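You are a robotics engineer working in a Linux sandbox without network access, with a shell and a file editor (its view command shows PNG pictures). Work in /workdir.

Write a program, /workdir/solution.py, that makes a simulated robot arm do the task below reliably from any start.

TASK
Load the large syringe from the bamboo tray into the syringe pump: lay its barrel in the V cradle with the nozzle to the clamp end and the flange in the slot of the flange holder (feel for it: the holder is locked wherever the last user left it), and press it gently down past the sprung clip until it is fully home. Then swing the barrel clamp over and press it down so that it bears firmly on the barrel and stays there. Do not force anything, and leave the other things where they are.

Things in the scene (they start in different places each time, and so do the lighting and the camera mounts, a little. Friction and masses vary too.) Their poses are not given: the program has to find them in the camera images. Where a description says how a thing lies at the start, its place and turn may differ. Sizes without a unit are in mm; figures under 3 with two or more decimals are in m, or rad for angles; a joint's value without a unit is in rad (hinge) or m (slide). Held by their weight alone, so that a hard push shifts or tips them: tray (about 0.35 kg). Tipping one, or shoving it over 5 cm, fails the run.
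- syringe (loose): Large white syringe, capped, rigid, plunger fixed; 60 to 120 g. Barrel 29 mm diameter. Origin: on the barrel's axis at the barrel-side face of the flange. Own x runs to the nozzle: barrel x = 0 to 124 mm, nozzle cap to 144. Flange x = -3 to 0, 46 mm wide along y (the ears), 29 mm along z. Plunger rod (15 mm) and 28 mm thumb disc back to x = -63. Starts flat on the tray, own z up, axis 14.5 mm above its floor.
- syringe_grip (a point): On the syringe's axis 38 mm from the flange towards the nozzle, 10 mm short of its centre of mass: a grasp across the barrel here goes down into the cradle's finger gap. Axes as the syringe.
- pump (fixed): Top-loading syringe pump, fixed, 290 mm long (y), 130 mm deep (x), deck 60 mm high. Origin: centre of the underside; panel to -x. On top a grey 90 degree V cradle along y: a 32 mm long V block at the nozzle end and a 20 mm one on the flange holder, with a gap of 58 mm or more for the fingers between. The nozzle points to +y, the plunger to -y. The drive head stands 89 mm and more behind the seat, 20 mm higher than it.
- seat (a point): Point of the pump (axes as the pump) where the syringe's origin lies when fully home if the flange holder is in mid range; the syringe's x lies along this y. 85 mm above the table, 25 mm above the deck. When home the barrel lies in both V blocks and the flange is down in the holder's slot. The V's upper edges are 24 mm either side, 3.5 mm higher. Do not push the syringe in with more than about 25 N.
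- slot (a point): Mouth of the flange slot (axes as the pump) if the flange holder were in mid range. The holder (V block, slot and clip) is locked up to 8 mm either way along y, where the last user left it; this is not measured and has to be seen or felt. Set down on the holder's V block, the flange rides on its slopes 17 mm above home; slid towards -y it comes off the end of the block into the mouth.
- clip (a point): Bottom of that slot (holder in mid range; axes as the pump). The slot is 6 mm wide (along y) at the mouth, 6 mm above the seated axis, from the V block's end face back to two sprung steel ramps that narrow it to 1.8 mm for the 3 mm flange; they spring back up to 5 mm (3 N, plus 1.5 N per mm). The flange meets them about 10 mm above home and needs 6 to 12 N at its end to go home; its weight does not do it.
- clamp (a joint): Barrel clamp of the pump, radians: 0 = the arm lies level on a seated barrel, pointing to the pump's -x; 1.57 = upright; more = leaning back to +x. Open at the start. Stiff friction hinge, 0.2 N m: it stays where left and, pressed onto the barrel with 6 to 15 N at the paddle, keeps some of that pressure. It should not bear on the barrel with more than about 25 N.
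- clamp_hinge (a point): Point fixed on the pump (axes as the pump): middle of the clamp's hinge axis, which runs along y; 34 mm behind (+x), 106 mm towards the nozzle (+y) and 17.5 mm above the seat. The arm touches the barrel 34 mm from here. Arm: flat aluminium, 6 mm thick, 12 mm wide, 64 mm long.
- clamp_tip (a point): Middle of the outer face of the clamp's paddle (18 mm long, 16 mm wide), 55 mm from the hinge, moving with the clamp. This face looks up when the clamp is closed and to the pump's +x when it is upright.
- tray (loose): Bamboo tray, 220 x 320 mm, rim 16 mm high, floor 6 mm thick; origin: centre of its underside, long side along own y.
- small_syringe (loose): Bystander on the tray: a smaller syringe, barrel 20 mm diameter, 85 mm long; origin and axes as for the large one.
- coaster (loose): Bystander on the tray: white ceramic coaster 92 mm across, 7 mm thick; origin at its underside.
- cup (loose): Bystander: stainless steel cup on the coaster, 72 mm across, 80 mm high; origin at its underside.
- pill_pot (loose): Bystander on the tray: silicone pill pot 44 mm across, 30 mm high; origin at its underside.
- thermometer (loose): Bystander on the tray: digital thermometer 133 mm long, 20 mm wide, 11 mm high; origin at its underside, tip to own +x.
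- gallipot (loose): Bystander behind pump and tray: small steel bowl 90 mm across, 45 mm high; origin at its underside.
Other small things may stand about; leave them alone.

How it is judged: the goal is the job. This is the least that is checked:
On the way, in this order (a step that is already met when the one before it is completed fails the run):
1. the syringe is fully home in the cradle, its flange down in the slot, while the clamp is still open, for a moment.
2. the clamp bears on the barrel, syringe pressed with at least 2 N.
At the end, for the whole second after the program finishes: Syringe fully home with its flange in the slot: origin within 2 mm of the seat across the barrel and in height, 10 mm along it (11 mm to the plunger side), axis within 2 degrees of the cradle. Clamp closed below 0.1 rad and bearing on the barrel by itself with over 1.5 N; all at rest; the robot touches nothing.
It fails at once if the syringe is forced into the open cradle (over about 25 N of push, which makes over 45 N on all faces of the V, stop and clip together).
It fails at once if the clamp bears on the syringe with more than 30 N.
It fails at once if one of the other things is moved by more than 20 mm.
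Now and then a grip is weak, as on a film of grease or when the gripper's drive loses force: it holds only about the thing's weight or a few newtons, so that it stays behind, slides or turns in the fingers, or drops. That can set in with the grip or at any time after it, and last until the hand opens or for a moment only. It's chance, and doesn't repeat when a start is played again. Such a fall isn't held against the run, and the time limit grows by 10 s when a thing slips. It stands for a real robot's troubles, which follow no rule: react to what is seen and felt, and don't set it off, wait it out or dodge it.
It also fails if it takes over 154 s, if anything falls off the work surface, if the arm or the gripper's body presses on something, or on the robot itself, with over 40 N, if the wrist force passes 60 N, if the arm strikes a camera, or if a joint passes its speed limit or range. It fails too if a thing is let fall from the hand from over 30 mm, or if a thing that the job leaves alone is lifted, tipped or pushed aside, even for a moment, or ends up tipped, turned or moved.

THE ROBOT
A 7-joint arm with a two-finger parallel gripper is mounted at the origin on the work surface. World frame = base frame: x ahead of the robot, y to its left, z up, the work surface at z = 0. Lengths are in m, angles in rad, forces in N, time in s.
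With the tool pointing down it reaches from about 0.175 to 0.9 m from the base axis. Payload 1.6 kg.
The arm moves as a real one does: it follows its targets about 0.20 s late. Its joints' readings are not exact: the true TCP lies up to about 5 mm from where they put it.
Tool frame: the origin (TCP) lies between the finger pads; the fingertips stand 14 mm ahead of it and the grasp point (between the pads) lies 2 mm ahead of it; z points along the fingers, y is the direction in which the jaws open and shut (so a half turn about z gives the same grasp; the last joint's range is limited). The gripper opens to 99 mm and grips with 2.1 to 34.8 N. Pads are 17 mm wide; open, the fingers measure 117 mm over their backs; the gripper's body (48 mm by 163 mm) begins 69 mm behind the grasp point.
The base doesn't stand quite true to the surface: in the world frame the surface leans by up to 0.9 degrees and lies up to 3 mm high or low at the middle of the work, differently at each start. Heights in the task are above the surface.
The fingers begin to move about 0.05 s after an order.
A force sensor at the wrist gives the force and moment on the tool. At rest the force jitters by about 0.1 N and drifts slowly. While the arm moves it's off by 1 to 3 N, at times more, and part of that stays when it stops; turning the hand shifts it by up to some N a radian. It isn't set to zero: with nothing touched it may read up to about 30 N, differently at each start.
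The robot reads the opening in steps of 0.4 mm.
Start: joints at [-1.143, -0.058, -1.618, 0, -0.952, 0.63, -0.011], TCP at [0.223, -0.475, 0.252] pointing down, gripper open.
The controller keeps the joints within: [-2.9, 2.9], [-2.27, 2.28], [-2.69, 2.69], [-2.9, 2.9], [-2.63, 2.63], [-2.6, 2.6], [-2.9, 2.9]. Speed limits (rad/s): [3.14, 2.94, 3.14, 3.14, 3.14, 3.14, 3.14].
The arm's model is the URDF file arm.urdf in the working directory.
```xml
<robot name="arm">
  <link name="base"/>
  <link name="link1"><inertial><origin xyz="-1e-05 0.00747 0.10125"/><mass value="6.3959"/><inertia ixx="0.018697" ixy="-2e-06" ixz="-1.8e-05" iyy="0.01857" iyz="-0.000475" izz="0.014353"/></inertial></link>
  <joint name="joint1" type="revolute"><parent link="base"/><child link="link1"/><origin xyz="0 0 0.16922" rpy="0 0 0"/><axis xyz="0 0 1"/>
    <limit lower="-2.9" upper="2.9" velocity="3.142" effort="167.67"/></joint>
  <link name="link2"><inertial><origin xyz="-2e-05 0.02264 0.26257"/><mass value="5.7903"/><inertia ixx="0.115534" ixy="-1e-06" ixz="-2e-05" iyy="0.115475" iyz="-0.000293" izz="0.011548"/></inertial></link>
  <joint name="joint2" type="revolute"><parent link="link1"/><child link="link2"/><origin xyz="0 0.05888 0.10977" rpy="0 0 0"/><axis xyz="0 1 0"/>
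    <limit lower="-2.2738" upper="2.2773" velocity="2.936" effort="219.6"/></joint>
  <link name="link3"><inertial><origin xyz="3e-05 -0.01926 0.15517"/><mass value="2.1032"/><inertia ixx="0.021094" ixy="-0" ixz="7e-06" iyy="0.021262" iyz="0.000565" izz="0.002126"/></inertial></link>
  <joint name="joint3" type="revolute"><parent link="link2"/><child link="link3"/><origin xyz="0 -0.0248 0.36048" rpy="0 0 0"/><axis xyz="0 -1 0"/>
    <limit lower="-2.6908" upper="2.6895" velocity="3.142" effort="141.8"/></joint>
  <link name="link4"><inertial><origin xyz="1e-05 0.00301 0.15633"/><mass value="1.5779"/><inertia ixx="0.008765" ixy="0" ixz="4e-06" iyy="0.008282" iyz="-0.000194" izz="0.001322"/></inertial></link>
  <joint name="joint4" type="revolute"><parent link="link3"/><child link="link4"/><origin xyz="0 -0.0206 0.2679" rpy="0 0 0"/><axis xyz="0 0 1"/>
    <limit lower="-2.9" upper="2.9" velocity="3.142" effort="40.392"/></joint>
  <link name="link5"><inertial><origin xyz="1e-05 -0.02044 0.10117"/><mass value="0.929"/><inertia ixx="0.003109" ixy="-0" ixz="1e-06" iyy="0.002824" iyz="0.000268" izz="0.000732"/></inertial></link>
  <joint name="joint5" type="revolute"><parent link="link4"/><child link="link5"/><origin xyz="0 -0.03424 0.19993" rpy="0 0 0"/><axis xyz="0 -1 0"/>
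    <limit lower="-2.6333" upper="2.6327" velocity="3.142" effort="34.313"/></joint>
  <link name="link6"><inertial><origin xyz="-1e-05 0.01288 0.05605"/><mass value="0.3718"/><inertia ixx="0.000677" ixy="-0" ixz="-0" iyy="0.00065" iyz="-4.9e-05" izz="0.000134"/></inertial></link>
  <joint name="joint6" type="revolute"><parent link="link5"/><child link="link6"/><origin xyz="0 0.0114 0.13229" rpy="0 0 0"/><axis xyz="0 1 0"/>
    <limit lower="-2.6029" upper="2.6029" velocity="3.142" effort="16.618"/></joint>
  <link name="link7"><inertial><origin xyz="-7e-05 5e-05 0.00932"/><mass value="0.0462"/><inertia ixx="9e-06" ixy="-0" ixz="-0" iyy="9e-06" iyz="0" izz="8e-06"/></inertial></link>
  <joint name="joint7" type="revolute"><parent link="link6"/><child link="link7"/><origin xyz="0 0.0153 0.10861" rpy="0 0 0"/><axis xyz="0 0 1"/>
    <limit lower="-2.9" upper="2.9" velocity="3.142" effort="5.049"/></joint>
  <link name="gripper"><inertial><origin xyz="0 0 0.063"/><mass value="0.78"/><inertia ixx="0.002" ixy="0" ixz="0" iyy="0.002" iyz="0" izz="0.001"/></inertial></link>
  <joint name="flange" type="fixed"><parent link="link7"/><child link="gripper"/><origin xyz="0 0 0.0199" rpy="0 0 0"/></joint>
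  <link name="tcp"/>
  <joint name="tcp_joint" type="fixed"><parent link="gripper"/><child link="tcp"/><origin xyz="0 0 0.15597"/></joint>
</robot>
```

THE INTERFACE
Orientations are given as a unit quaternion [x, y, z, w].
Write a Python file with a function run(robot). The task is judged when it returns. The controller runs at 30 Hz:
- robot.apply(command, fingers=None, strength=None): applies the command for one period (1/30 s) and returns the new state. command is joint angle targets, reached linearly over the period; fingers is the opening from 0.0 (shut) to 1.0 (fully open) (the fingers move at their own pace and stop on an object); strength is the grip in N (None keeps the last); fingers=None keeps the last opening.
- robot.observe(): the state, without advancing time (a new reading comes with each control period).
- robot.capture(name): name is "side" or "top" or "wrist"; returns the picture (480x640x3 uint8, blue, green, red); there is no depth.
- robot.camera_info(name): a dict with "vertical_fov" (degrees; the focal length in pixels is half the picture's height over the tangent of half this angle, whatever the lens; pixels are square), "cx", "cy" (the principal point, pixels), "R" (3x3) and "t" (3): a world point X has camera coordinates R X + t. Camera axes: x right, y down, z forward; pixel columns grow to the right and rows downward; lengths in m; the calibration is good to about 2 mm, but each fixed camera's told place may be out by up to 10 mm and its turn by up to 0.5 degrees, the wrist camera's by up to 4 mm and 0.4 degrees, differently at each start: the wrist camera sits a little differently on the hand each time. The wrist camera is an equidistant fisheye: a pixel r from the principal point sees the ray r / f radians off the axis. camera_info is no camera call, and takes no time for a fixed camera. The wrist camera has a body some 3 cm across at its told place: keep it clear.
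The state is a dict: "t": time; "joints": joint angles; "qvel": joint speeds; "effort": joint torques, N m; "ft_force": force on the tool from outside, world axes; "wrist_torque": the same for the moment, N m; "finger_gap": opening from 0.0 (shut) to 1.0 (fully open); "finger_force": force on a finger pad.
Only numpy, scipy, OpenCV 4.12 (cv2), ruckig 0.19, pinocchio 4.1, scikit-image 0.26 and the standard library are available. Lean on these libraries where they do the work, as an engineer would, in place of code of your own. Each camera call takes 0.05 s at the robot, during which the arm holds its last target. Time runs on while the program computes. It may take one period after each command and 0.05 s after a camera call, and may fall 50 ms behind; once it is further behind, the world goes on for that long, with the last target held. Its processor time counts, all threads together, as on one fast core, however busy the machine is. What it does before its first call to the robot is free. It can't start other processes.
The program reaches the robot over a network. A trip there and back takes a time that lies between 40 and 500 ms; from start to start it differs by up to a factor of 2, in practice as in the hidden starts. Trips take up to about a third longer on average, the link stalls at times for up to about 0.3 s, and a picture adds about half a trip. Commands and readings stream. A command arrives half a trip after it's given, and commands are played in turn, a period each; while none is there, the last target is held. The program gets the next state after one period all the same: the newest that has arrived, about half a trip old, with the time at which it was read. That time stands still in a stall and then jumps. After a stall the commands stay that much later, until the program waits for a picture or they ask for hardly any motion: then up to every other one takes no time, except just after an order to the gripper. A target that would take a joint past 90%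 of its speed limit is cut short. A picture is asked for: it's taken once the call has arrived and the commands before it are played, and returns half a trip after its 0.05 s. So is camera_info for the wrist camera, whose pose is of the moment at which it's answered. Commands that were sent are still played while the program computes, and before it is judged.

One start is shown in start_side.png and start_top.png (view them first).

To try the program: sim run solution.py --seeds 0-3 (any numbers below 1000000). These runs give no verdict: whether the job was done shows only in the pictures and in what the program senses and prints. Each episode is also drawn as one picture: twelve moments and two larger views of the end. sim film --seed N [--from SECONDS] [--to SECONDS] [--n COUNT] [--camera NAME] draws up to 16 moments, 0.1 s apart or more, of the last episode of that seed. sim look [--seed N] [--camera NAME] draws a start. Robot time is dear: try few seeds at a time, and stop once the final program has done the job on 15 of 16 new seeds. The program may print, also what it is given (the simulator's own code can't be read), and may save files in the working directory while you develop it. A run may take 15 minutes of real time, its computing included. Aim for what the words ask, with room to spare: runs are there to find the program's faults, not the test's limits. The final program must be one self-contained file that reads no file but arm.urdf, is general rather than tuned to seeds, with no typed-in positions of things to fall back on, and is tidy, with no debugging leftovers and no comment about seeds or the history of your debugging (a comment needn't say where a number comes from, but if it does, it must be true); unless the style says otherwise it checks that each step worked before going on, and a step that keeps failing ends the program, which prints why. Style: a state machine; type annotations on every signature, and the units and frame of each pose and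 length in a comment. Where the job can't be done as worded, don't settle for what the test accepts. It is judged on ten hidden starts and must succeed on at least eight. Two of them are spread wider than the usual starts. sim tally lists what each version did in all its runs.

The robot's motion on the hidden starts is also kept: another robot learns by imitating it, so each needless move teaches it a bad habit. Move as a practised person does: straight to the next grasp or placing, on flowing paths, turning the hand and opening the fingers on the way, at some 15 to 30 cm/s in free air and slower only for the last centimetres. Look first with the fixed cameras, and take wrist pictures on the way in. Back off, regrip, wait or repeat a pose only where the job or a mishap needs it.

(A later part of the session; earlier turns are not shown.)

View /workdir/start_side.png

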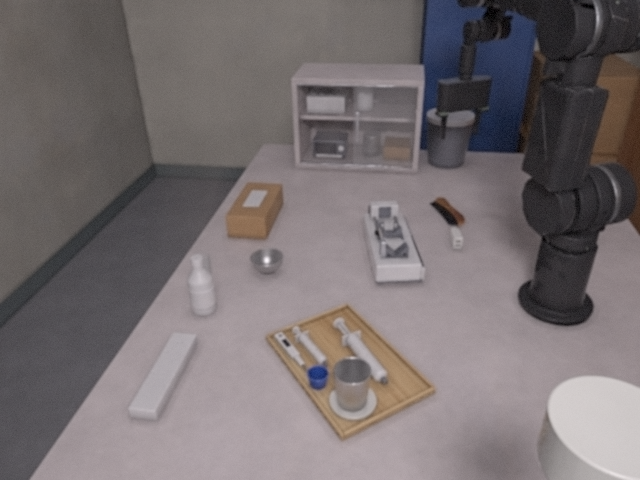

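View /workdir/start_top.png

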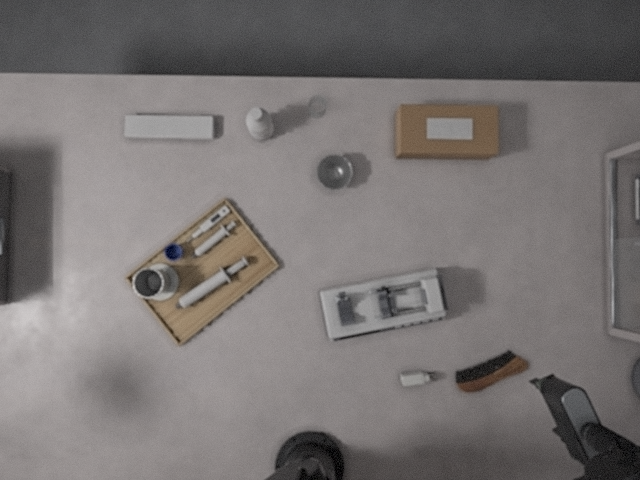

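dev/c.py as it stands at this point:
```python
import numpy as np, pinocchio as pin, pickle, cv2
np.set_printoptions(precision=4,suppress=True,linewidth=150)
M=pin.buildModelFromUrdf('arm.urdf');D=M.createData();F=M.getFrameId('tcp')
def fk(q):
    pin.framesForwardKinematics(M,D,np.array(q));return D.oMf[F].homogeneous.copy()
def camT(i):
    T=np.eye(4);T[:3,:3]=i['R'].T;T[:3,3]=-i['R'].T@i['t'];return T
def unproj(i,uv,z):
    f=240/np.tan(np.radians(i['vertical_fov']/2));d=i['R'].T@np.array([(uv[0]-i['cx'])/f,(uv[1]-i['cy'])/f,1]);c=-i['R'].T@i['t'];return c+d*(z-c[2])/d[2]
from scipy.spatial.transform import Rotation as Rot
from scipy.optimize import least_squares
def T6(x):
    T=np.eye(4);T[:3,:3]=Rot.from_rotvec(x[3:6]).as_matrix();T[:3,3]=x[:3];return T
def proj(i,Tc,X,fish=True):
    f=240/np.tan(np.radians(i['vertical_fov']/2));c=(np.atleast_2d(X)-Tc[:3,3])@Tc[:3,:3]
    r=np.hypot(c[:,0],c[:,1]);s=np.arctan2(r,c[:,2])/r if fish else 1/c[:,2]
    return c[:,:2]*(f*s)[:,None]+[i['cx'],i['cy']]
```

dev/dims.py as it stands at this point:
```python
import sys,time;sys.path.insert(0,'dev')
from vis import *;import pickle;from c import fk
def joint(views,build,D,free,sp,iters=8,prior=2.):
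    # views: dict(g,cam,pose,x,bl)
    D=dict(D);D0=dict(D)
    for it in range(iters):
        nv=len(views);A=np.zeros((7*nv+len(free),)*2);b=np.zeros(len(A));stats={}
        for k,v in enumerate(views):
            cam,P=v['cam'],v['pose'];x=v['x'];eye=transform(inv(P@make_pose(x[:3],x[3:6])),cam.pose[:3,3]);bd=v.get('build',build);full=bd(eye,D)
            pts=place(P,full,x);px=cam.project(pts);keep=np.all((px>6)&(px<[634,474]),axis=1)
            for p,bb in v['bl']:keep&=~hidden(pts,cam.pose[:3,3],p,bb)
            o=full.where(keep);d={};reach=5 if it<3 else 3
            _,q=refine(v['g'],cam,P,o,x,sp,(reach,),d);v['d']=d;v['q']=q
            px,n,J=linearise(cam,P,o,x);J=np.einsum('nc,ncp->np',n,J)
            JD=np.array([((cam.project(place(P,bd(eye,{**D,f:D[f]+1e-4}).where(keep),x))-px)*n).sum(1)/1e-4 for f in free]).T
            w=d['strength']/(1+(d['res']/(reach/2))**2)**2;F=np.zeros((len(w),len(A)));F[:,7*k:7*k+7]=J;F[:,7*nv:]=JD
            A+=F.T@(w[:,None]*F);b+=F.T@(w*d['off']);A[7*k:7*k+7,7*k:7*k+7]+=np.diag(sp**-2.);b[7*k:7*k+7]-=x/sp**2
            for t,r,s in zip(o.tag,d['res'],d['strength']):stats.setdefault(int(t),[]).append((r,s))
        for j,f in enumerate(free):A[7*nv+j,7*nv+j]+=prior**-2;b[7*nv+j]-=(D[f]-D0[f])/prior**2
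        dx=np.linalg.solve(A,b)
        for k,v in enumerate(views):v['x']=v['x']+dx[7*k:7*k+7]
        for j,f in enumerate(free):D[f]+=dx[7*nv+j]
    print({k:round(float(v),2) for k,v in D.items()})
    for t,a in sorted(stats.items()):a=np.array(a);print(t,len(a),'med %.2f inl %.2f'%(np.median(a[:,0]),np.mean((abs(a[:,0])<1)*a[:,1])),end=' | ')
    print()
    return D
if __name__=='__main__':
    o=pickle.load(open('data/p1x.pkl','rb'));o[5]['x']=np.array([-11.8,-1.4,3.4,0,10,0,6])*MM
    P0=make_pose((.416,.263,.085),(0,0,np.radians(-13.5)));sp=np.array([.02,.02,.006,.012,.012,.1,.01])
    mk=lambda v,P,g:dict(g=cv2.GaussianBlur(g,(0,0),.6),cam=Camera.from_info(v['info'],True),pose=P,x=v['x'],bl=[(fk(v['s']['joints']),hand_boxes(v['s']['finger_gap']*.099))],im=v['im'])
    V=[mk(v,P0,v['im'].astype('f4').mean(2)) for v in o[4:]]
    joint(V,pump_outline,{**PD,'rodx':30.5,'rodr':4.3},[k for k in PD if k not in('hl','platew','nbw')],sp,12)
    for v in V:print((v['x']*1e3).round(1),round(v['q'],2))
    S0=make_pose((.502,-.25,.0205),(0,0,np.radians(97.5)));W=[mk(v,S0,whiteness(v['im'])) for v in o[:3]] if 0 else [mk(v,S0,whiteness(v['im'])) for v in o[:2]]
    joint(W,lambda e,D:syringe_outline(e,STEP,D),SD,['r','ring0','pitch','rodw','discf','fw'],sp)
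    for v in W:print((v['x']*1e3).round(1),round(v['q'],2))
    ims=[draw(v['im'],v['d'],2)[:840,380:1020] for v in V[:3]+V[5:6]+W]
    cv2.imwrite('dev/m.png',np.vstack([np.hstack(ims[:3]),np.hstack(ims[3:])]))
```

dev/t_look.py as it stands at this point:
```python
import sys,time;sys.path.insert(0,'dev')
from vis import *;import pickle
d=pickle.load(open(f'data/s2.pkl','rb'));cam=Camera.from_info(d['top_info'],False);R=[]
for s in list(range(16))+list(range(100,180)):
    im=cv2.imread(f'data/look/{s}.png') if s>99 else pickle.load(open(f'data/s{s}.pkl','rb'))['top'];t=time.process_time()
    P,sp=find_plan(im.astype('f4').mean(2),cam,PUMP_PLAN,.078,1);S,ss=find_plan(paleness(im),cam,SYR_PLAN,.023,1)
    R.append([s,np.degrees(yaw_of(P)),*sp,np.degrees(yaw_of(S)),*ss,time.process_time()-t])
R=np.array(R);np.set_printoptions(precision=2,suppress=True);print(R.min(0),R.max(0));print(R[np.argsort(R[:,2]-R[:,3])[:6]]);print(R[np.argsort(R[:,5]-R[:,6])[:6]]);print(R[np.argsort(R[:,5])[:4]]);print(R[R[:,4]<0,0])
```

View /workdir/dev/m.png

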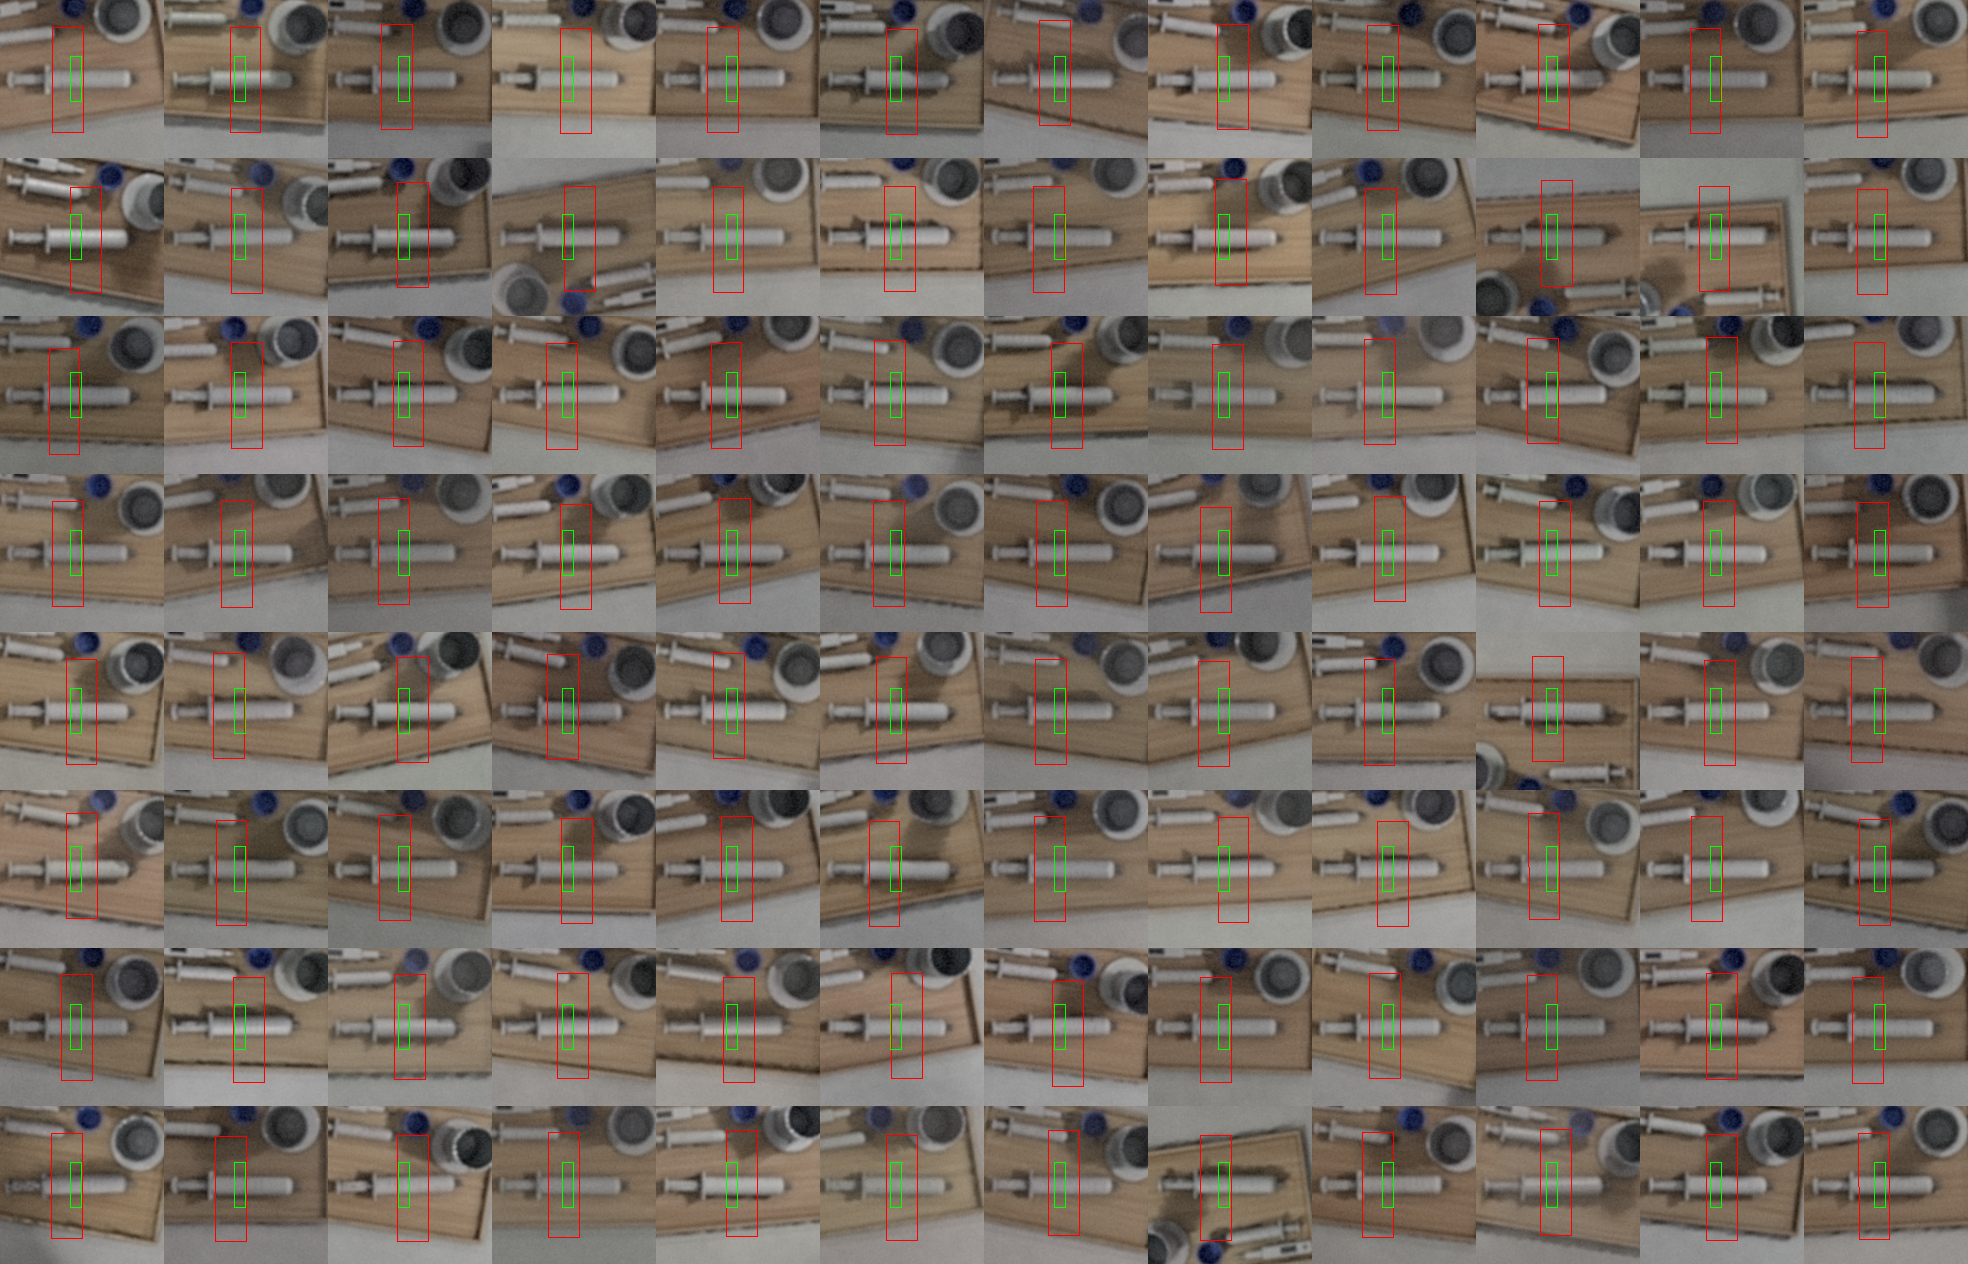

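```bash
cd /workdir; cat > dev/part1.py <<'E'
"""Load the large syringe into the syringe pump and close the barrel clamp.

The top camera finds syringe and pump roughly. The wrist camera then measures them by fitting
edge models, and the wrist force sensor guides everything that touches.

Units: metres, radians, newtons and seconds, except that shape tables and names ending in _MM
are in millimetres. A pose is a 4x4 matrix that takes own coordinates to the parent frame's.
Frames:
  world    the robot's base, z up.
  tool     origin at the TCP, z along the fingers, y along the jaws' travel.
  pump     origin at the seat (holder in mid range), y towards the nozzle, x to the clamp, z up.
  syringe  origin on the axis at the flange's barrel side, x to the nozzle, y along the ears.
"""
from __future__ import annotations

from collections import Counter, deque
from dataclasses import dataclass, replace
from enum import Enum, auto
from typing import Any, Callable, Optional, Sequence

import cv2
import numpy as np
import pinocchio as pin
import ruckig
from numpy.linalg import inv, norm
from scipy.interpolate import BSpline
from scipy.spatial.transform import Rotation

cv2.setNumThreads(1)

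Array = np.ndarray
Box = tuple[float, float, float, float, float, float]  # x, y and z ranges, mm, in a part's frame
Blocker = tuple[Array, Sequence[Box]]                  # a part's world pose and its boxes
Patch = tuple[float, float, float, float, float]       # x and y ranges (mm) and a shade
Edge = tuple[int, bool, Any]                           # kind, moves with the holder, corners (mm)

MM = 1e-3
PERIOD = 1 / 30


# ---------------------------------------------------------------------------- geometry

def make_pose(position: Any = (0, 0, 0), rotvec: Any = (0, 0, 0)) -> Array:
    """Pose from a position (m) and a rotation vector (rad), both in the parent frame."""
    pose = np.eye(4)
    pose[:3, :3] = pin.exp3(np.asarray(rotvec, float))
    pose[:3, 3] = position
    return pose


def shift_mm(x: float = 0.0, y: float = 0.0, z: float = 0.0) -> Array:
    """Pure translation, given in mm."""
    return make_pose(np.array([x, y, z]) * MM)


def transform(pose: Array, points: Any) -> Array:
    """Points (m) from a pose's own frame to its parent frame."""
    return np.asarray(points) @ pose[:3, :3].T + pose[:3, 3]


def yaw_of(pose: Array) -> float:
    """Heading of a pose's x axis about the parent's z, rad."""
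    return float(np.arctan2(pose[1, 0], pose[0, 0]))


def span(reach: float, step: float) -> Array:
    """Values from -reach to reach, a step apart."""
    return np.arange(-reach, reach + step / 2, step)


# ---------------------------------------------------------------------------- cameras

@dataclass(frozen=True)
class Camera:
    pose: Array    # camera in the world, m
    focal: float   # pixels
    centre: Array  # principal point, pixels
    fisheye: bool

    @staticmethod
    def from_info(info: dict[str, Any], fisheye: bool) -> Camera:
        world_in_camera = np.eye(4)
        world_in_camera[:3, :3], world_in_camera[:3, 3] = info["R"], info["t"]
        focal = 240 / np.tan(np.radians(info["vertical_fov"]) / 2)
        return Camera(inv(world_in_camera), focal, np.array([info["cx"], info["cy"]]), fisheye)

    def project(self, points: Array) -> Array:
        """Pixels of world points (m)."""
        local = (points - self.pose[:3, 3]) @ self.pose[:3, :3]
        radius = np.hypot(local[..., 0], local[..., 1]) + 1e-12
        scale = np.arctan2(radius, local[..., 2]) / radius if self.fisheye else 1 / local[..., 2]
        return local[..., :2] * (self.focal * scale)[..., None] + self.centre

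    def eye_mm(self, pose: Array) -> Array:
        """The camera's place in the frame of a thing with this world pose, mm."""
        return transform(inv(pose), self.pose[:3, 3]) / MM


def sample(image: Array, pixels: Array) -> Array:
    return cv2.remap(image, pixels.astype(np.float32), None, cv2.INTER_LINEAR,
                     borderMode=cv2.BORDER_REPLICATE)


def grey(picture: Array) -> Array:
    return cv2.cvtColor(picture.astype(np.float32), cv2.COLOR_BGR2GRAY)


def whiteness(picture: Array, red_weight: float) -> Array:
    """Blue less some red, after white balance: white things stand out from bamboo."""
    balance = np.median(picture[::8, ::8].reshape(-1, 3), axis=0)
    balanced = (picture * (130 / balance)).astype(np.float32)
    return (balanced[..., 0] - red_weight * balanced[..., 2]) / (1 - red_weight)


# ---------------------------------------------------------------------------- top view

# Plans: how each thing looks from above, in its own frame. The first patch is the background.
PUMP_PLAN: list[Patch] = [
    (-68, 54, -132, 144, 1.0),                               # deck
    (-68, -60, 15, 130, -0.7), (-68, -60, -132, 15, 0.2),    # screen, keys
    (-31, 31, 86, 118, -1.0), (-34, 34, -15, 20, -1.2),      # nozzle block, flange holder
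    (-34, 34, -88, -15, -0.2), (-26, 26, -88, -15, 0.6),     # guide rods, deck between them
    (-38, 38, -134, -124, -0.2)]                             # end plate
SYRINGE_PLAN: list[Patch] = [
    (-78, 150, -30, 30, -1.0),
    (0, 122, -14, 14, 1.0), (-4, 1, -23, 23, 1.0),           # barrel, flange
    (-60, -3, -7.5, 7.5, 0.7), (-64, -59, -14, 14, 1.0)]     # rod, thumb disc
WORKSPACE_CENTRE = (0.47, 0.0)  # world x, y of the middle of the area searched, m
WORKSPACE_REACH = 0.47          # its half width, m


def plan_template(plan: list[Patch], cell: float) -> Array:
    """A plan drawn with pixels of `cell` m."""
    x0, x1, y0, y1, shade = plan[0]
    size = cell / MM
    x, y = np.meshgrid(np.arange(x0, x1, size), np.arange(y0, y1, size))
    template = np.full(x.shape, shade)
    for x0, x1, y0, y1, shade in plan[1:]:
        cover_x = np.clip(np.minimum(x - x0, x1 - x) / size + 0.5, 0, 1)
        cover_y = np.clip(np.minimum(y - y0, y1 - y) / size + 0.5, 0, 1)
        template += (shade - template) * cover_x * cover_y
    return template.astype(np.float32)


def match_plan(image: Array, camera: Camera, plan: list[Patch], centre: Array, reach: float,
               cell: float, yaws: Array) -> list[tuple[float, Array]]:
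    """Score and world pose of the plan's middle at each yaw, best first.

    Searches the level plane through `centre` (world, m), `reach` m each way, in `cell` m steps.
    """
    template = plan_template(plan, cell)
    rows, cols = template.shape
    margin, half = int(reach / cell), int((reach + 0.16) / cell)
    x, y = np.meshgrid(*[np.arange(-half, half + 1) * cell] * 2)
    view = sample(image, camera.project(np.dstack([x, y, 0 * x]) + centre))
    matches = []
    for yaw in yaws:
        frame = make_pose(centre, (0, 0, yaw))
        corner = half - frame[:2, :2] @ [margin + (cols - 1) / 2, margin + (rows - 1) / 2]
        turned = cv2.warpAffine(view, np.c_[frame[:2, :2], corner],
                                (2 * margin + cols, 2 * margin + rows),
                                flags=cv2.INTER_LINEAR | cv2.WARP_INVERSE_MAP,
                                borderMode=cv2.BORDER_REFLECT)
        _, score, _, (i, j) = cv2.minMaxLoc(
            cv2.matchTemplate(turned, template, cv2.TM_CCOEFF_NORMED))
        matches.append((score, frame @ make_pose(((i - margin) * cell, (j - margin) * cell, 0))))
    return sorted(matches, key=lambda match: -match[0])


def find_plan(image: Array, camera: Camera, plan: list[Patch], height: float,
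              max_yaw: float) -> tuple[Array, float]:
    """World pose (m) and correlation of a thing whose origin lies at world z = height (m)."""
    rough = match_plan(cv2.GaussianBlur(image, (0, 0), 1.0), camera, plan,
                       np.array([*WORKSPACE_CENTRE, height]), WORKSPACE_REACH, 6 * MM,
                       span(max_yaw, np.radians(6)))
    cell, turns = 2 * MM, np.radians(span(4.5, 1.5))
    score, middle = max((match_plan(image, camera, plan, pose[:3, 3], 16 * MM, cell,
                                    yaw_of(pose) + turns)[0] for _, pose in rough[:8]),
                        key=lambda match: match[0])
    rows, cols = plan_template(plan, cell).shape
    return middle @ shift_mm(-plan[0][0] - (cols - 1) / 2 * cell / MM,
                             -plan[0][2] - (rows - 1) / 2 * cell / MM), score


# ---------------------------------------------------------------------------- edge fitting

# Kinds of edge. Seen from the camera, a STEP is lighter to the left of the way it is drawn,
# EITHER may be lighter on either side, and a LINE is a thin dark line.
STEP, EITHER, LINE = range(3)
# A fit's unknowns: shift (m) and turn (rad) in the thing's own frame, and the holder's slide (m).
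X, Y, Z, RX, RY, RZ, SLIDE = range(7)


@dataclass(frozen=True)
class Outline:
    points: Array  # samples on a thing's edges, own frame, m
    along: Array   # unit direction of the edge at each sample, own frame
    kind: Array
    slides: Array  # 1 where the sample moves with the flange holder
    tag: Array

    @staticmethod
    def of(edges: Sequence[Edge], spacing_mm: float = 2.47) -> Outline:
        rows = []
        for tag, (kind, slides, corners) in enumerate(edges):
            corners = np.asarray(corners, float)
            for start, step in zip(corners, np.diff(corners, axis=0)):
                length = norm(step)
                count = max(1, int(length / spacing_mm))
                rows += [[*(start + step * (k + 1) / (count + 1)) * MM, *step / length,
                          kind, slides, tag] for k in range(count)]
        table = np.array(rows)
        return Outline(table[:, :3], table[:, 3:6], table[:, 6], table[:, 7], table[:, 8])

    def where(self, keep: Any) -> Outline:
        return Outline(self.points[keep], self.along[keep], self.kind[keep], self.slides[keep], self.tag[keep])

    def placed(self, pose: Array, change: Array) -> Array:
        """The samples in the world (m) once `change` is applied to the world pose."""
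        return transform(changed(pose, change),
                         self.points + np.outer(self.slides, [0, change[SLIDE], 0]))


@dataclass(frozen=True)
class Fit:
    pose: Array     # world pose of the thing, m
    slide: float    # the holder's offset from mid range along the pump's y, m
    quality: float  # share of the visible outline that lies on edges in the picture


def changed(pose: Array, change: Array) -> Array:
    return pose @ make_pose(change[:RX], change[RX:SLIDE])


def hidden(points: Array, camera: Camera, blockers: Sequence[Blocker]) -> Array:
    """Which world points (m) lie outside the picture or behind one of the blockers."""
    pixels = camera.project(points)
    unseen = np.any((pixels < 6) | (pixels > [634, 474]), axis=1)
    for pose, boxes in blockers:
        eye = camera.eye_mm(pose)
        rays = transform(inv(pose), points) / MM - eye + 1e-9
        for box in np.reshape(boxes, (-1, 3, 2)):
            crossings = (box.T[:, None, :] - eye) / rays
            enter, leave = crossings.min(axis=0).max(axis=1), crossings.max(axis=0).min(axis=1)
            unseen |= (enter < leave) & (enter < 1) & (leave > 0)
    return unseen


def linearise(camera: Camera, pose: Array, outline: Outline,
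              change: Array) -> tuple[Array, Array, Array]:
    """The samples' pixels, their left normals, and the pixels' derivatives by the unknowns."""
    points = outline.placed(pose, change)
    pixels = camera.project(points)
    ahead = camera.project(points + 1e-4 * outline.along @ changed(pose, change)[:3, :3].T) - pixels
    normals = np.c_[ahead[:, 1], -ahead[:, 0]] / norm(ahead, axis=1, keepdims=True)
    slopes = np.dstack([(camera.project(outline.placed(pose, change + nudge)) - pixels) / 1e-5
                        for nudge in 1e-5 * np.eye(7)])
    return pixels, normals, slopes


def search_outline(image: Array, camera: Camera, pose: Array, outline: Outline,
                   grid: dict[int, Array], count: int) -> list[Array]:
    """The `count` best distinct changes of the pose among all combinations in the grid."""
    blur = 2.5
    outline = outline.where(outline.kind != LINE)
    outline = outline.where(slice(None, None, max(1, len(outline.kind) // 60)))
    smooth = cv2.GaussianBlur(image, (0, 0), blur)
    gx, gy = (cv2.Sobel(smooth, -1, *order, scale=blur / 8) for order in ((1, 0), (0, 1)))
    size = np.sqrt(gx * gx + gy * gy + 25)
    field = cv2.merge([gx / size, gy / size])
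    pixels, normals, slopes = (a.astype(np.float32)
                               for a in linearise(camera, pose, outline, np.zeros(7)))
    values = np.stack(np.meshgrid(*grid.values()), axis=-1).reshape(-1, len(grid))
    changes = np.zeros((len(values), 7), np.float32)
    changes[:, list(grid)] = values
    scores = []
    for batch in np.array_split(changes, len(changes) // 4000 + 1):
        seen = sample(field, pixels + (batch @ slopes.reshape(-1, 7).T).reshape(len(batch), -1, 2))
        match = seen[..., 0] * normals[:, 0] + seen[..., 1] * normals[:, 1]
        scores.append((match * np.where(outline.kind == EITHER, 0.7 * match, np.abs(match))).mean(1))
    score, best = np.concatenate(scores), []
    for _ in range(count):
        best.append(changes[score.argmax()].astype(float))
        moves = (changes - changes[score.argmax()]) @ slopes[::8].reshape(-1, 7).T
        score[np.abs(moves).max(axis=1) < 3 * blur] = -1
    return best


def nearest_edges(image: Array, pixels: Array, normals: Array, kind: Array,
                  reach: float) -> tuple[Array, Array]:
    """Offset along each normal (pixels) to a fitting edge within reach, and its strength 0..1."""
    offsets = span(reach + 2, 0.5)
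    across = pixels[:, None] + offsets[:, None] * normals[:, None]
    tangents = np.c_[-normals[:, 1], normals[:, 0]][:, None]
    profile = np.mean([sample(image, across + k * tangents) for k in (-1.5, 0, 1.5)], axis=0)
    step = profile[:, 5:-1] - profile[:, 1:-5]
    line = (profile[:, 6:] + profile[:, :-6]) / 2 - profile[:, 3:-3]
    response = np.choose(kind.astype(int)[:, None], [step, np.abs(step), line])
    before, here, after = response[:, :-2], response[:, 1:-1], response[:, 2:]
    offsets = offsets[4:-4]
    merit = np.where((here >= before) & (here > after), here, 0)
    merit = merit * np.exp(-0.5 * (offsets / reach) ** 2)
    best = np.arange(len(pixels)), merit.argmax(axis=1)
    curvature = np.minimum(before[best] - 2 * here[best] + after[best], -1e-6)
    fraction = np.clip((before[best] - after[best]) / curvature, -1, 1) / 4
    return offsets[best[1]] + fraction, np.clip((merit[best] - 3) / 8, 0, 1)


DBG = []
def refine_outline(image: Array, camera: Camera, pose: Array, outline: Outline, change: Array,
                   spread: Array) -> tuple[Array, float]:
    """Robust least squares onto the picture's edges; `spread` is the prior's deviation."""
    for reach in (6, 4, 3, 2):
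        pixels, normals, slopes = linearise(camera, pose, outline, change)
        slopes = np.einsum("nc,ncp->np", normals, slopes)
        offsets, strength = nearest_edges(image, pixels, normals, outline.kind, reach)
        update = np.zeros(7)
        for scale in (reach, reach / 2, reach / 3, reach / 3):
            weights = strength / (1 + ((offsets - slopes @ update) / scale) ** 2) ** 2
            update = np.linalg.solve((slopes.T * weights) @ slopes + np.diag(spread ** -2.0),
                                     (slopes.T * weights) @ offsets - change / spread ** 2)
        change = change + update
    DBG.append(dict(px=pixels, res=offsets - slopes @ update, strength=strength, tag=outline.tag, sd=np.sqrt(np.diag(inv((slopes.T * weights) @ slopes + np.diag(spread ** -2.0))))))
    return change, float(np.mean(strength * (np.abs(offsets - slopes @ update) < 1)))


def fit_shape(image: Array, camera: Camera, guess: Array, shape: Callable[[Array], Outline],
              blockers: Sequence[Blocker], grid: dict[int, Array], spread: Sequence[float],
              tries: int = 3) -> Fit:
    """Fit a shape, whose outline depends on the eye's place (own frame, mm), near a world pose."""
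    def visible(change: Array) -> Outline:
        outline = shape(camera.eye_mm(changed(guess, change)))
        return outline.where(~hidden(outline.placed(guess, change), camera, blockers))

    best, outline = Fit(guess, 0.0, 0.0), visible(np.zeros(7))
    if len(outline.kind) < 30:
        return best
    sharp = cv2.GaussianBlur(image, (0, 0), 0.6)
    for change in search_outline(image, camera, guess, outline, grid, tries):
        outline = visible(change)
        if len(outline.kind) >= 30:
            change, quality = refine_outline(sharp, camera, guess, outline, change, np.array(spread))
            if quality > best.quality:
                best = Fit(changed(guess, change), float(change[SLIDE]), quality)
                keep = DBG[-1]
    DBG.append({**keep, 'final': best})
    return best


# ---------------------------------------------------------------------------- shapes (mm)

SYRINGE_BOXES: list[Box] = [(0, 126, -15.5, 15.5, -9, 9), (0, 126, -9, 9, -15, 15),
                            (124, 146, -6, 6, -6, 6), (-5, 2, -24.5, 24.5, -15.5, 15.5),
                            (-62, 0, -9, 9, -9, 9), (-65, -58, -15, 15, -14, 14)]


def hand_boxes(gap: float) -> list[Box]:
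    """Boxes round the gripper's body and fingers in the tool frame, at an opening in m."""
    boxes: list[Box] = [(-26, 26, -85, 85, -140, -66)]
    for side in (-1, 1):
        for half_width, depth, top, bottom in ((9, 11, -28, 16), (14, 13, -66, -24),
                                               (20, 42, -66, -44)):
            low, high = sorted((side * (gap / MM / 2 - 1.5), side * (gap / MM / 2 + depth)))
            boxes.append((-half_width, half_width, low, high, top, bottom))
    return boxes


def open_fingers_outline(eye_mm: Array) -> Outline:
    """Silhouette of the fully open fingers in the tool frame."""
    return Outline.of([(STEP, False, corners) for corners in (
        [(-7.5, 56.5, 16.5), (-7.5, 53.2, 16.7)], [(-7.5, 58.2, -17.8), (-7.5, 56.9, 13.2)],
        [(-12, 58.4, -26.5), (-12, 56, -26.2)], [(-12, 60, -44), (-12, 58.7, -28.5)],
        [(7.5, -50.8, -26), (7.5, -50.5, 14)], [(6.9, -50.1, 14), (-7, -50.2, 14)],
        [(-7.5, -54.8, 17.2), (-7.5, -57.4, 17)], [(-7.5, -56.5, 6.9), (-7.5, -59.2, -18.4)],
        [(-12, -55, -26.5), (-12, -59.8, -26.4)], [(-12, -60.1, -27.1), (-12, -60.5, -35)])], 0.8)


PD=dict(W=31.6,rodx=30.3,rodz=-17.1,rodr=4.1,basey=-17.7,basez=-13.6,flatz=-10.6,platey=-93.,platez=16.2,scrx=-61.9,scrz=-30.7,endy=-135.4,endz=15.6,nbz=-25.5,hl=20.,hw=31.5,top=24.,nl=118.)
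def pump_outline(eye_mm: Array, D=PD) -> Outline:
    g=type('D',(),D);W=g.W;f=20.5+g.flatz;T=g.top
    edges=[(STEP,0,[(31,86,g.nbz),(-31,86,g.nbz)]),
       (STEP,0,[(-W,g.nl,3.5),(-24,g.nl,3.5),(-2,g.nl,-18.5)]),(STEP,0,[(2,g.nl,-18.5),(24,g.nl,3.5)]),
       (STEP,0,[(-W,86,3.5),(-W,118,3.5)]),
       (EITHER,0,[(-W,86,3.5),(-24,86,3.5),(-2,86,-18.5)]),(EITHER,0,[(2,86,-18.5),(24,86,3.5),(W,86,3.5)]),
       (STEP,1,[(-24,g.hl,3.5),(-f,g.hl,g.flatz),(f,g.hl,g.flatz),(24,g.hl,3.5),(W,g.hl,3.5)]),
       (STEP,1,[(-W,0,3.5),(-24,0,3.5),(-f,0,g.flatz),(f,0,g.flatz),(24,0,3.5),(W,0,3.5)]),
       (STEP,1,[(24,g.basey,g.basez),(-24,g.basey,g.basez)]),
       (EITHER,1,[(T,1,3.5),(T,20,3.5)]),(EITHER,1,[(-T,1,3.5),(-T,20,3.5)]),
       (EITHER,0,[(T,86,3.5),(T,118,3.5)]),(EITHER,0,[(-T,86,3.5),(-T,118,3.5)]),
       (EITHER,1,[(g.hw,1,3.5),(g.hw,20,3.5)]),(EITHER,1,[(-g.hw,1,3.5),(-g.hw,20,3.5)]),
       (EITHER,1,[(f,1,g.flatz),(f,20,g.flatz)]),(EITHER,1,[(-f,1,g.flatz),(-f,20,g.flatz)]),
       (STEP,0,[(17,g.platey,g.platez),(-17,g.platey,g.platez)]),
       (STEP,0,[(g.scrx,110,g.scrz),(g.scrx,30,g.scrz)])]
    for x in (-g.rodx, g.rodx):
        sight = np.array([eye_mm[2] - g.rodz, 0, x - eye_mm[0]])
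        for side in (-1, 1):
            offset = side * g.rodr * sight / norm(sight)
            edges.append((STEP, False, (np.array([(x, -35, g.rodz), (x, -80, g.rodz)]) + offset)[::side]))
    return Outline.of(edges)


def ring(x: float, radius: float, middle: float, half_angle: float) -> Array:
    """Corners of an arc round the syringe's axis; angles are from its z towards its y."""
    angles = middle + np.linspace(-half_angle, half_angle, 9)
    return np.c_[np.full(9, x), radius * np.sin(angles), radius * np.cos(angles)]


SD=dict(r=13.9,ring0=22.3,pitch=10.1,disc=-63.,discf=-60.,discr=14.,rodw=7.45,fw=22.8,fh=14.5,fb=-3.,rr=14.3,ff=0.)
def syringe_outline(eye_mm: Array, side: int = EITHER, D=SD) -> Outline:
    g=type('D',(),D);e=eye_mm;a=np.arctan2(e[1],e[2]);h=np.arccos(g.r/np.hypot(e[1],e[2]))
    def gen(a,x0,x1):return [(x,g.r*np.sin(a),g.r*np.cos(a)) for x in(x0,x1)]
    w,z,b,f=g.fw,g.fh,g.fb,g.ff
    E=[(side,0,gen(a+h,118,8)),(side,0,gen(a-h,8,118)),
       (side,0,[(-10,g.rodw,0.75),(-56,g.rodw,0.75)]),(side,0,[(-56,-g.rodw,0.75),(-10,-g.rodw,0.75)]),
       (side,0,[(f,15,z),(f,w,z),(b,w,z)]),(side,0,[(b,-w,z),(f,-w,z),(f,-15,z)]),
       (EITHER,0,[(b,w,z),(b,-w,z)]),(EITHER,0,[(f,-13,z),(f,13,z)]),
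       (side,0,ring(g.disc,g.discr,a,-1.2)),(EITHER,0,ring(g.discf,g.discr,a,1.2)),
       (side,0,[(b,w,-z),(b,9,-z)] if e[0]<b else [(b,w,z),(b,9,z)]),(side,0,[(b,-9,-z),(b,-w,-z)] if e[0]<b else [(b,-9,z),(b,-w,z)]),
       *[(LINE,0,ring(g.ring0+g.pitch*k,g.rr,a,1.1)) for k in range(9)]]
    return Outline.of(E)


E
cat > dev/part2.py <<'E'
# ---------------------------------------------------------------------------- the arm

FULL_OPENING = 0.099     # m
TURN_LEVER = 0.13        # m of path that one radian of hand turn counts as
WRIST_DEAD_ANGLE = 0.28  # rad either side of "tool x pointing away from the base" is out of range
TOOL_DOWN = np.diag([1.0, -1.0, -1.0, 1.0])


def pose_to_way(pose: Array) -> Array:
    """A world tool pose as x, y, z (m), roll, pitch, yaw (rad), with yaw in the wrist's range."""
    roll, pitch, yaw = Rotation.from_matrix((pose @ TOOL_DOWN)[:3, :3]).as_euler("xyz")
    bearing = np.arctan2(pose[1, 3], pose[0, 3])
    turn = np.clip((yaw - bearing) % (2 * np.pi), WRIST_DEAD_ANGLE, 2 * np.pi - WRIST_DEAD_ANGLE)
    return np.array([*pose[:3, 3], roll, pitch, bearing + turn])


def way_to_pose(way: Array) -> Array:
    return make_pose(way[:3], Rotation.from_euler("xyz", way[3:]).as_rotvec()) @ TOOL_DOWN


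def timed_distances(length: float, speed: float, end_speed: float) -> list[float]:
    """Distance (m) covered after each period of a jerk-limited move that starts at rest."""
    request, profile = ruckig.InputParameter(1), ruckig.Trajectory(1)
    request.target_position, request.target_velocity = [length], [end_speed]
    request.max_velocity, request.max_acceleration, request.max_jerk = [speed], [0.6], [3.0]
    ruckig.Ruckig(1).calculate(request, profile)
    times = np.linspace(0, profile.duration, int(profile.duration / PERIOD) + 2)
    return [profile.at_time(t)[0][0] for t in times[1:]]


class Arm:
    """Cartesian motion and filtered sensing on top of the robot's joint interface."""

    def __init__(self) -> None:
        self.model = pin.buildModelFromUrdf("arm.urdf")
        self.data = self.model.createData()
        self.tcp = self.model.getFrameId("tcp")

    def connect(self, robot: Any) -> None:
        self.robot = robot
        self.state = robot.observe()
        self.joints = np.array(self.state["joints"])  # last targets, rad
        self.target = self.forward(self.joints)       # last commanded tool pose, world, m
        self.forces = deque([np.array(self.state["ft_force"])], maxlen=6)  # world, N
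        self.force_zero = self.forces[0]

    def forward(self, joints: Array) -> Array:
        pin.framesForwardKinematics(self.model, self.data, np.asarray(joints))
        return self.data.oMf[self.tcp].homogeneous.copy()

    @property
    def pose(self) -> Array:
        """Measured tool pose, world, m."""
        return self.forward(self.state["joints"])

    @property
    def gap(self) -> float:
        """Measured opening, m."""
        return self.state["finger_gap"] * FULL_OPENING

    @property
    def force(self) -> Array:
        """Force on the tool since the last tare, world axes, N."""
        return np.mean(list(self.forces)[-3:], axis=0) - self.force_zero

    def tare(self) -> None:
        self.force_zero = np.mean(self.forces, axis=0)

    def step(self, pose: Array, opening: Optional[float] = None,
             strength: Optional[float] = None) -> None:
        """One period towards a world tool pose, with an opening in m and a grip in N."""
        for _ in range(8):
            now = self.forward(self.joints)
            error = np.r_[pose[:3, 3] - now[:3, 3], pin.log3(pose[:3, :3] @ now[:3, :3].T)]
            if norm(error) < 1e-6:
                break
            jacobian = pin.computeFrameJacobian(self.model, self.data, self.joints, self.tcp,
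                                                pin.LOCAL_WORLD_ALIGNED)
            change = jacobian.T @ np.linalg.solve(jacobian @ jacobian.T + 1e-5 * np.eye(6), error)
            self.joints = np.clip(self.joints + change, self.model.lowerPositionLimit + 0.015,
                                  self.model.upperPositionLimit - 0.015)
        self.target = pose
        fingers = None if opening is None else opening / FULL_OPENING
        self.state = self.robot.apply(self.joints, fingers, strength)
        self.forces.append(np.array(self.state["ft_force"]))

    def hold(self, seconds: float, opening: Optional[float] = None,
             strength: Optional[float] = None) -> None:
        for _ in range(round(seconds / PERIOD)):
            self.step(self.target, opening, strength)

    def glide(self, poses: Sequence[Array], speed: float, end_speed: float = 0.0,
              opening: Optional[float] = None,
              alarm: Optional[Callable[[], bool]] = None) -> bool:
        """Flow to the last world tool pose, rounding off the corners that the others make.

        Speeds are in m/s. If the alarm goes off the arm brakes on its path and returns False.
        """
        ways = np.array([pose_to_way(pose) for pose in (self.target, *poses)])
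        degree = min(2, len(ways) - 1)
        knots = np.r_[[0] * degree, np.linspace(0, 1, len(ways) - degree + 1), [1] * degree]
        curve, places = BSpline(knots, ways, degree), np.linspace(0, 1, 200)
        steps = np.diff(curve(places), axis=0) * np.repeat([1, TURN_LEVER], 3)
        lengths = np.r_[0, np.cumsum(norm(steps, axis=1))]

        def go(distance: float) -> None:
            self.step(way_to_pose(curve(np.interp(distance, lengths, places))), opening)

        done = 0.0
        for distance in timed_distances(lengths[-1], speed, end_speed):
            go(distance)
            if alarm is not None and alarm():
                for share in (0.75, 0.5, 0.25):
                    distance += share * (distance - done) if share == 0.75 else 0
                    go(distance)
                return False
            done = distance
        return True

    def picture(self, name: str) -> Array:
        image = self.robot.capture(name)
        self.state = self.robot.observe()
        return image


# ---------------------------------------------------------------------------- the job

GRIP_MM = 44.0
HOLD_IN_TOOL = shift_mm(-GRIP_MM, 0, 5.0) @ TOOL_DOWN   # syringe in tool
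SEATED = make_pose(rotvec=(0, 0, np.pi / 2))            # syringe in pump


def at_height(pose, z):
    pose = pose.copy(); pose[2, 3] = z
    return pose


def run(robot: Any) -> None:
    arm = Arm(); arm.connect(robot)
    say = lambda *a: print(round(arm.state['t'], 2), *a)
    np.set_printoptions(precision=2, suppress=True)
    top = Camera.from_info(robot.camera_info("top"), False)
    im = arm.picture("top")
    syr, s1 = find_plan(whiteness(im, 0.7), top, SYRINGE_PLAN, 0.023, np.pi)
    pump, s2 = find_plan(grey(im), top, PUMP_PLAN, 0.078, np.pi / 2)
    pump[2, 3] = 0.085; syr[2, 3] = 0.0205
    wrist = Camera.from_info(robot.camera_info("wrist"), True)
    im = arm.picture("wrist"); tool = arm.pose
    fit = fit_shape(grey(im), wrist, tool, open_fingers_outline, [], {X: span(5*MM, MM), Y: span(5*MM, MM), Z: span(4*MM, 2*MM)}, [3*MM]*3 + [.003]*3 + [1], 1)
    mount = inv(fit.pose) @ wrist.pose
    say('top', s1, s2, 'fingers', fit.quality, (inv(tool) @ fit.pose)[:3, 3] / MM)
    def look(wait):
        arm.hold(wait); im = arm.picture("wrist"); tool = arm.pose
        robot.note(dict(im=im, tool=tool, cam=replace(wrist, pose=tool @ mount).__dict__, gap=arm.gap))
        return im, replace(wrist, pose=tool @ mount), [(tool, hand_boxes(arm.gap))]
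    hover = shift_mm(z=95) @ syr @ inv(HOLD_IN_TOOL)
    arm.glide([at_height(hover, 0.26), hover], 0.28, opening=0.055)
    im, cam, bl = look(0.2)
    r = span(24*MM, 2*MM)
    fit = fit_shape(whiteness(im, 0.3), cam, syr, lambda e: syringe_outline(e, STEP), bl, {X: r, Y: r, Z: span(6*MM, 6*MM), RZ: np.radians(span(4, 2))}, [.02, .02, .006, .012, .012, .1, 1])
    off = fit.pose[:3, 3] - syr[:3, 3]; say('syr', fit.quality, off / MM)
    robot.note(dict(syr=fit.pose, guess=syr))
    syr = fit.pose; pump[:2, 3] += off[:2]
    grasp = syr @ inv(HOLD_IN_TOOL)
    arm.glide([shift_mm(z=45) @ grasp, grasp], 0.15)
    arm.hold(0.1)
    robot.mark('close')
    arm.hold(1.0, 0.0, 25)
    look(0)
    view = pump @ shift_mm(-52, 18, 68) @ SEATED @ inv(HOLD_IN_TOOL)
    robot.mark('carry')
    arm.glide([at_height(grasp, 0.205), at_height(view, 0.215), view], 0.28)
    im, cam, bl = look(0.3)
    arm.tare(); tool = arm.pose
    fs = fit_shape(grey(im), cam, tool @ HOLD_IN_TOOL, syringe_outline, bl, {X: span(10*MM, MM), Z: span(6*MM, 2*MM), RY: np.radians(span(9, 3))}, [.01, .001, .005, .02, .1, .01, 1])
    held = inv(tool) @ fs.pose
    say('held', fs.quality, (inv(HOLD_IN_TOOL) @ held)[:3, 3] / MM, np.degrees(pin.log3((inv(HOLD_IN_TOOL) @ held)[:3, :3])))
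    r = span(14*MM, 2*MM)
    fp = fit_shape(grey(im), cam, pump, pump_outline, bl + [(fs.pose, SYRINGE_BOXES)], {X: r, Y: r, Z: span(6*MM, 6*MM), RZ: np.radians(span(4, 2)), SLIDE: span(8*MM, 2*MM)}, [.02, .02, .006, .01, .01, .1, .01])
    say('pump', fp.quality, (inv(pump) @ fp.pose)[:3, 3] / MM, np.degrees(pin.log3((inv(pump) @ fp.pose)[:3, :3])), fp.slide / MM)
    robot.note(dict(pump=fp.pose, guess=pump, slide=fp.slide, held=held))
    if fp.quality < .5 or fs.quality < .4: return
    pump = fp.pose; slide = fp.slide / MM
    def carry(x, y, z): return pump @ shift_mm(x, slide + y, z) @ SEATED @ inv(held)
    robot.mark('insert')
    arm.glide([carry(0, -1.5, 55), carry(0, -1.5, 28)], 0.15, 0.01)
    p = np.array([0, -1.5, 28.]); n = 0
    while p[2] > -6:
        f = pump[:3, :3].T @ arm.force
        v = 8 if p[2] > 3 else 1.5
        if p[2] < 12: p[1] = min(p[1] + 2 * PERIOD, -0.3)
        if f[2] > (6 if p[2] > 13 else 15) or norm(f[:2]) > 10: break
        p[2] -= v * PERIOD
        arm.step(carry(*p))
    say('stop', p, f)
    arm.hold(1.0); say(pump[:3, :3].T @ arm.force)
    look(0)
    robot.mark('release')
    arm.hold(0.6, 0.045)
    hand = lambda x, y, z: pump @ shift_mm(x, y, z + 14) @ SEATED @ TOOL_DOWN
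    arm.glide([hand(0, GRIP_MM + slide, 40)], 0.15)
    arm.glide([hand(90, 60, 60), hand(90, 106, 60)], 0.2, opening=0.0)
    look(0.3); arm.tare()
    robot.mark('swing')
    def corner(a, r=55, t=6): return hand(34 - r * np.cos(a) + t * np.sin(a) + 7, 106, 17.5 + r * np.sin(a) + t * np.cos(a))
    arm.glide([corner(a) for a in np.linspace(1.6, 0.12, 8)], 0.08)
    arm.hold(0.5); look(0); say('sw', pump[:3, :3].T @ arm.force)
    base = arm.target; d = 0
    while d < 12 and arm.force[2] < 7:
        d += 1.5 * PERIOD; arm.step(shift_mm(z=-d) @ base)
    arm.hold(1.0); say('clamp', d, pump[:3, :3].T @ arm.force)
    arm.glide([shift_mm(z=30) @ base, hand(40, 106, 80)], 0.15)
    look(0.3)
E
cat > dev/harness.py <<'E'

_run = run
def run(robot):
    import pickle, time
    class W:
        log=[];notes=[];marks=[];pics=[]
        def apply(s,c,f=None,st=None):
            r=robot.apply(c,f,st);s.log.append((np.array(c),f,r));return r
        def observe(s):return robot.observe()
        def capture(s,n):
            im=robot.capture(n);s.pics.append((n,im,robot.observe(),len(s.log)));return im
        def camera_info(s,n):
            i=robot.camera_info(n);s.notes.append({'info_'+n:i});return i
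        def note(s,d):s.notes.append(d)
        def mark(s,n):s.marks.append((n,len(s.log)))
    w=W();global ROBOT;ROBOT=w
    try:_run(w)
    finally:
        name='data/r_%d.pkl'%int(abs(w.pics[0][2]['ft_force'][0])*1e6);print('LOG',name)
        pickle.dump(dict(log=w.log,notes=w.notes,marks=w.marks,pics=w.pics,dbg=[{**d,'final':d['final'].__dict__} for d in globals().get('DBG',[]) if 'final' in d]),open(name,'wb'))
E
cat > dev/go.sh <<'E'
#!/bin/bash
cd /workdir; cat dev/part1.py dev/part2.py > dev/sol.py; cat dev/sol.py dev/harness.py > dev/run.py
sim run dev/run.py --seeds $1 | tee dev/out.txt
awk '/^seed [0-9]+:/{s=$2+0} /LOG/{system("mv "$2" data/r"s".pkl")}' dev/out.txt
E
chmod +x dev/go.sh; cat dev/part1.py dev/part2.py > dev/sol.py; python - <<'E'
import sys;sys.path.insert(0,'dev')
from sol import *;import pickle;from c import fk
for s in range(16):
    d=pickle.load(open(f'data/s{s}.pkl','rb'));w=Camera.from_info(d['wrist_info'],True);tool=fk(d['s']['joints'])
    fit = fit_shape(grey(d['wrist']), w, tool, open_fingers_outline, [], {X: span(5*MM, MM), Y: span(5*MM, MM), Z: span(4*MM, 2*MM)}, [3*MM]*3 + [.003]*3 + [1], 1)
    T=inv(tool)@fit.pose;print(s,round(fit.quality,2),T[:3,3]*1e3,pin.log3(T[:3,:3])*1e3)
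print(timed_distances(.01,.15,.01))
E
dev/go.sh 0
```

```text
0 0.97 [ 1.7625 -1.3538 -0.3224] [-2.092  -0.8764 -1.4428]
1 0.81 [1.215  2.6647 0.3502] [-0.3224  0.8163 -0.7272]
2 0.81 [ 2.7048 -0.4184  0.4158] [ 0.7987 -0.441   0.642 ]
3 0.97 [-0.6334 -0.1425 -1.0566] [-1.1894 -1.025  -0.1553]
4 0.86 [-1.1847 -0.1257  3.6988] [-1.1438 -0.5146 -1.4523]
5 0.83 [-3.1118 -0.9856  2.6408] [0.9015 0.8264 1.8027]
6 0.84 [-0.3696 -1.322  -1.9541] [-1.0282  0.6409 -0.5848]
7 0.96 [-0.4109  1.0488 -0.5564] [ 0.1104 -0.7157 -0.8413]
8 0.83 [ 0.6184  1.4675 -0.5892] [ 2.3659 -0.0552  3.0996]
9 0.8 [-0.4535 -1.6442 -0.4257] [ 0.3183 -0.3187  0.8457]
10 0.81 [1.9819 2.4851 2.9106] [-1.3405  0.4734 -0.6418]
11 0.87 [ 2.7597 -1.2166  1.8828] [2.4936 1.1588 1.7299]
12 0.82 [-1.5989  0.3257 -1.4681] [-0.0861  0.5998  0.1334]
13 0.96 [-0.3562 -2.0448 -1.3228] [ 1.3127 -0.7326  1.6327]
14 0.79 [ 1.4042 -0.9493  0.288 ] [-0.6136 -0.0457  0.1423]
15 0.79 [-0.9715  3.7074 -1.6199] [0.2278 1.2809 0.0561]
[1.5258697191041475e-05, 0.0001220695775283318, 0.0004119848241581198, 0.000976043485489053, 0.0018468430621539065, 0.002945389772657389, 0.004180131433853251, 0.005459515862595244, 0.006691990875737121, 0.007786004290132629, 0.008650517057373124, 0.009252931676825829, 0.009672241929986036, 0.009999999999999993]
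seed 0: ran (34.43 s, 0.26 s of it while the program computed)
  peaks (forces smoothed over 0.04 s; joint_speed as a share of its limit): {'wrist_N': 20.1, 'joint_speed': 0.26}
  printed:
    1.59 top 0.9068392515182495 0.6746103167533875 fingers 0.9666666666666667 [ 1.77 -1.37 -0.24]
    4.69 syr 0.9737475833513212 [-2.94 -1.57 -0.64]
    11.53 held 0.7661204691082901 [-0.39  0.33  0.41] [ 0.04 -0.89  0.05]
    11.53 pump 0.7389574892594631 [-9.08 -1.55  2.19] [ 0.31 -0.12 -0.56] 5.76856844076403
    17.13 stop [ 0.   -0.3   0.73] [-3.36  2.66 15.03]
    18.13 [-4.5   1.53 20.35]
    25.28 sw [4.28 0.43 3.29]
    30.98 clamp 7.049999999999983 [-4.7   0.59 11.24]
    LOG data/r_2816022.pkl
seed 0 drawn, picture: /workdir/pics/film_19_0.png
1 run
```

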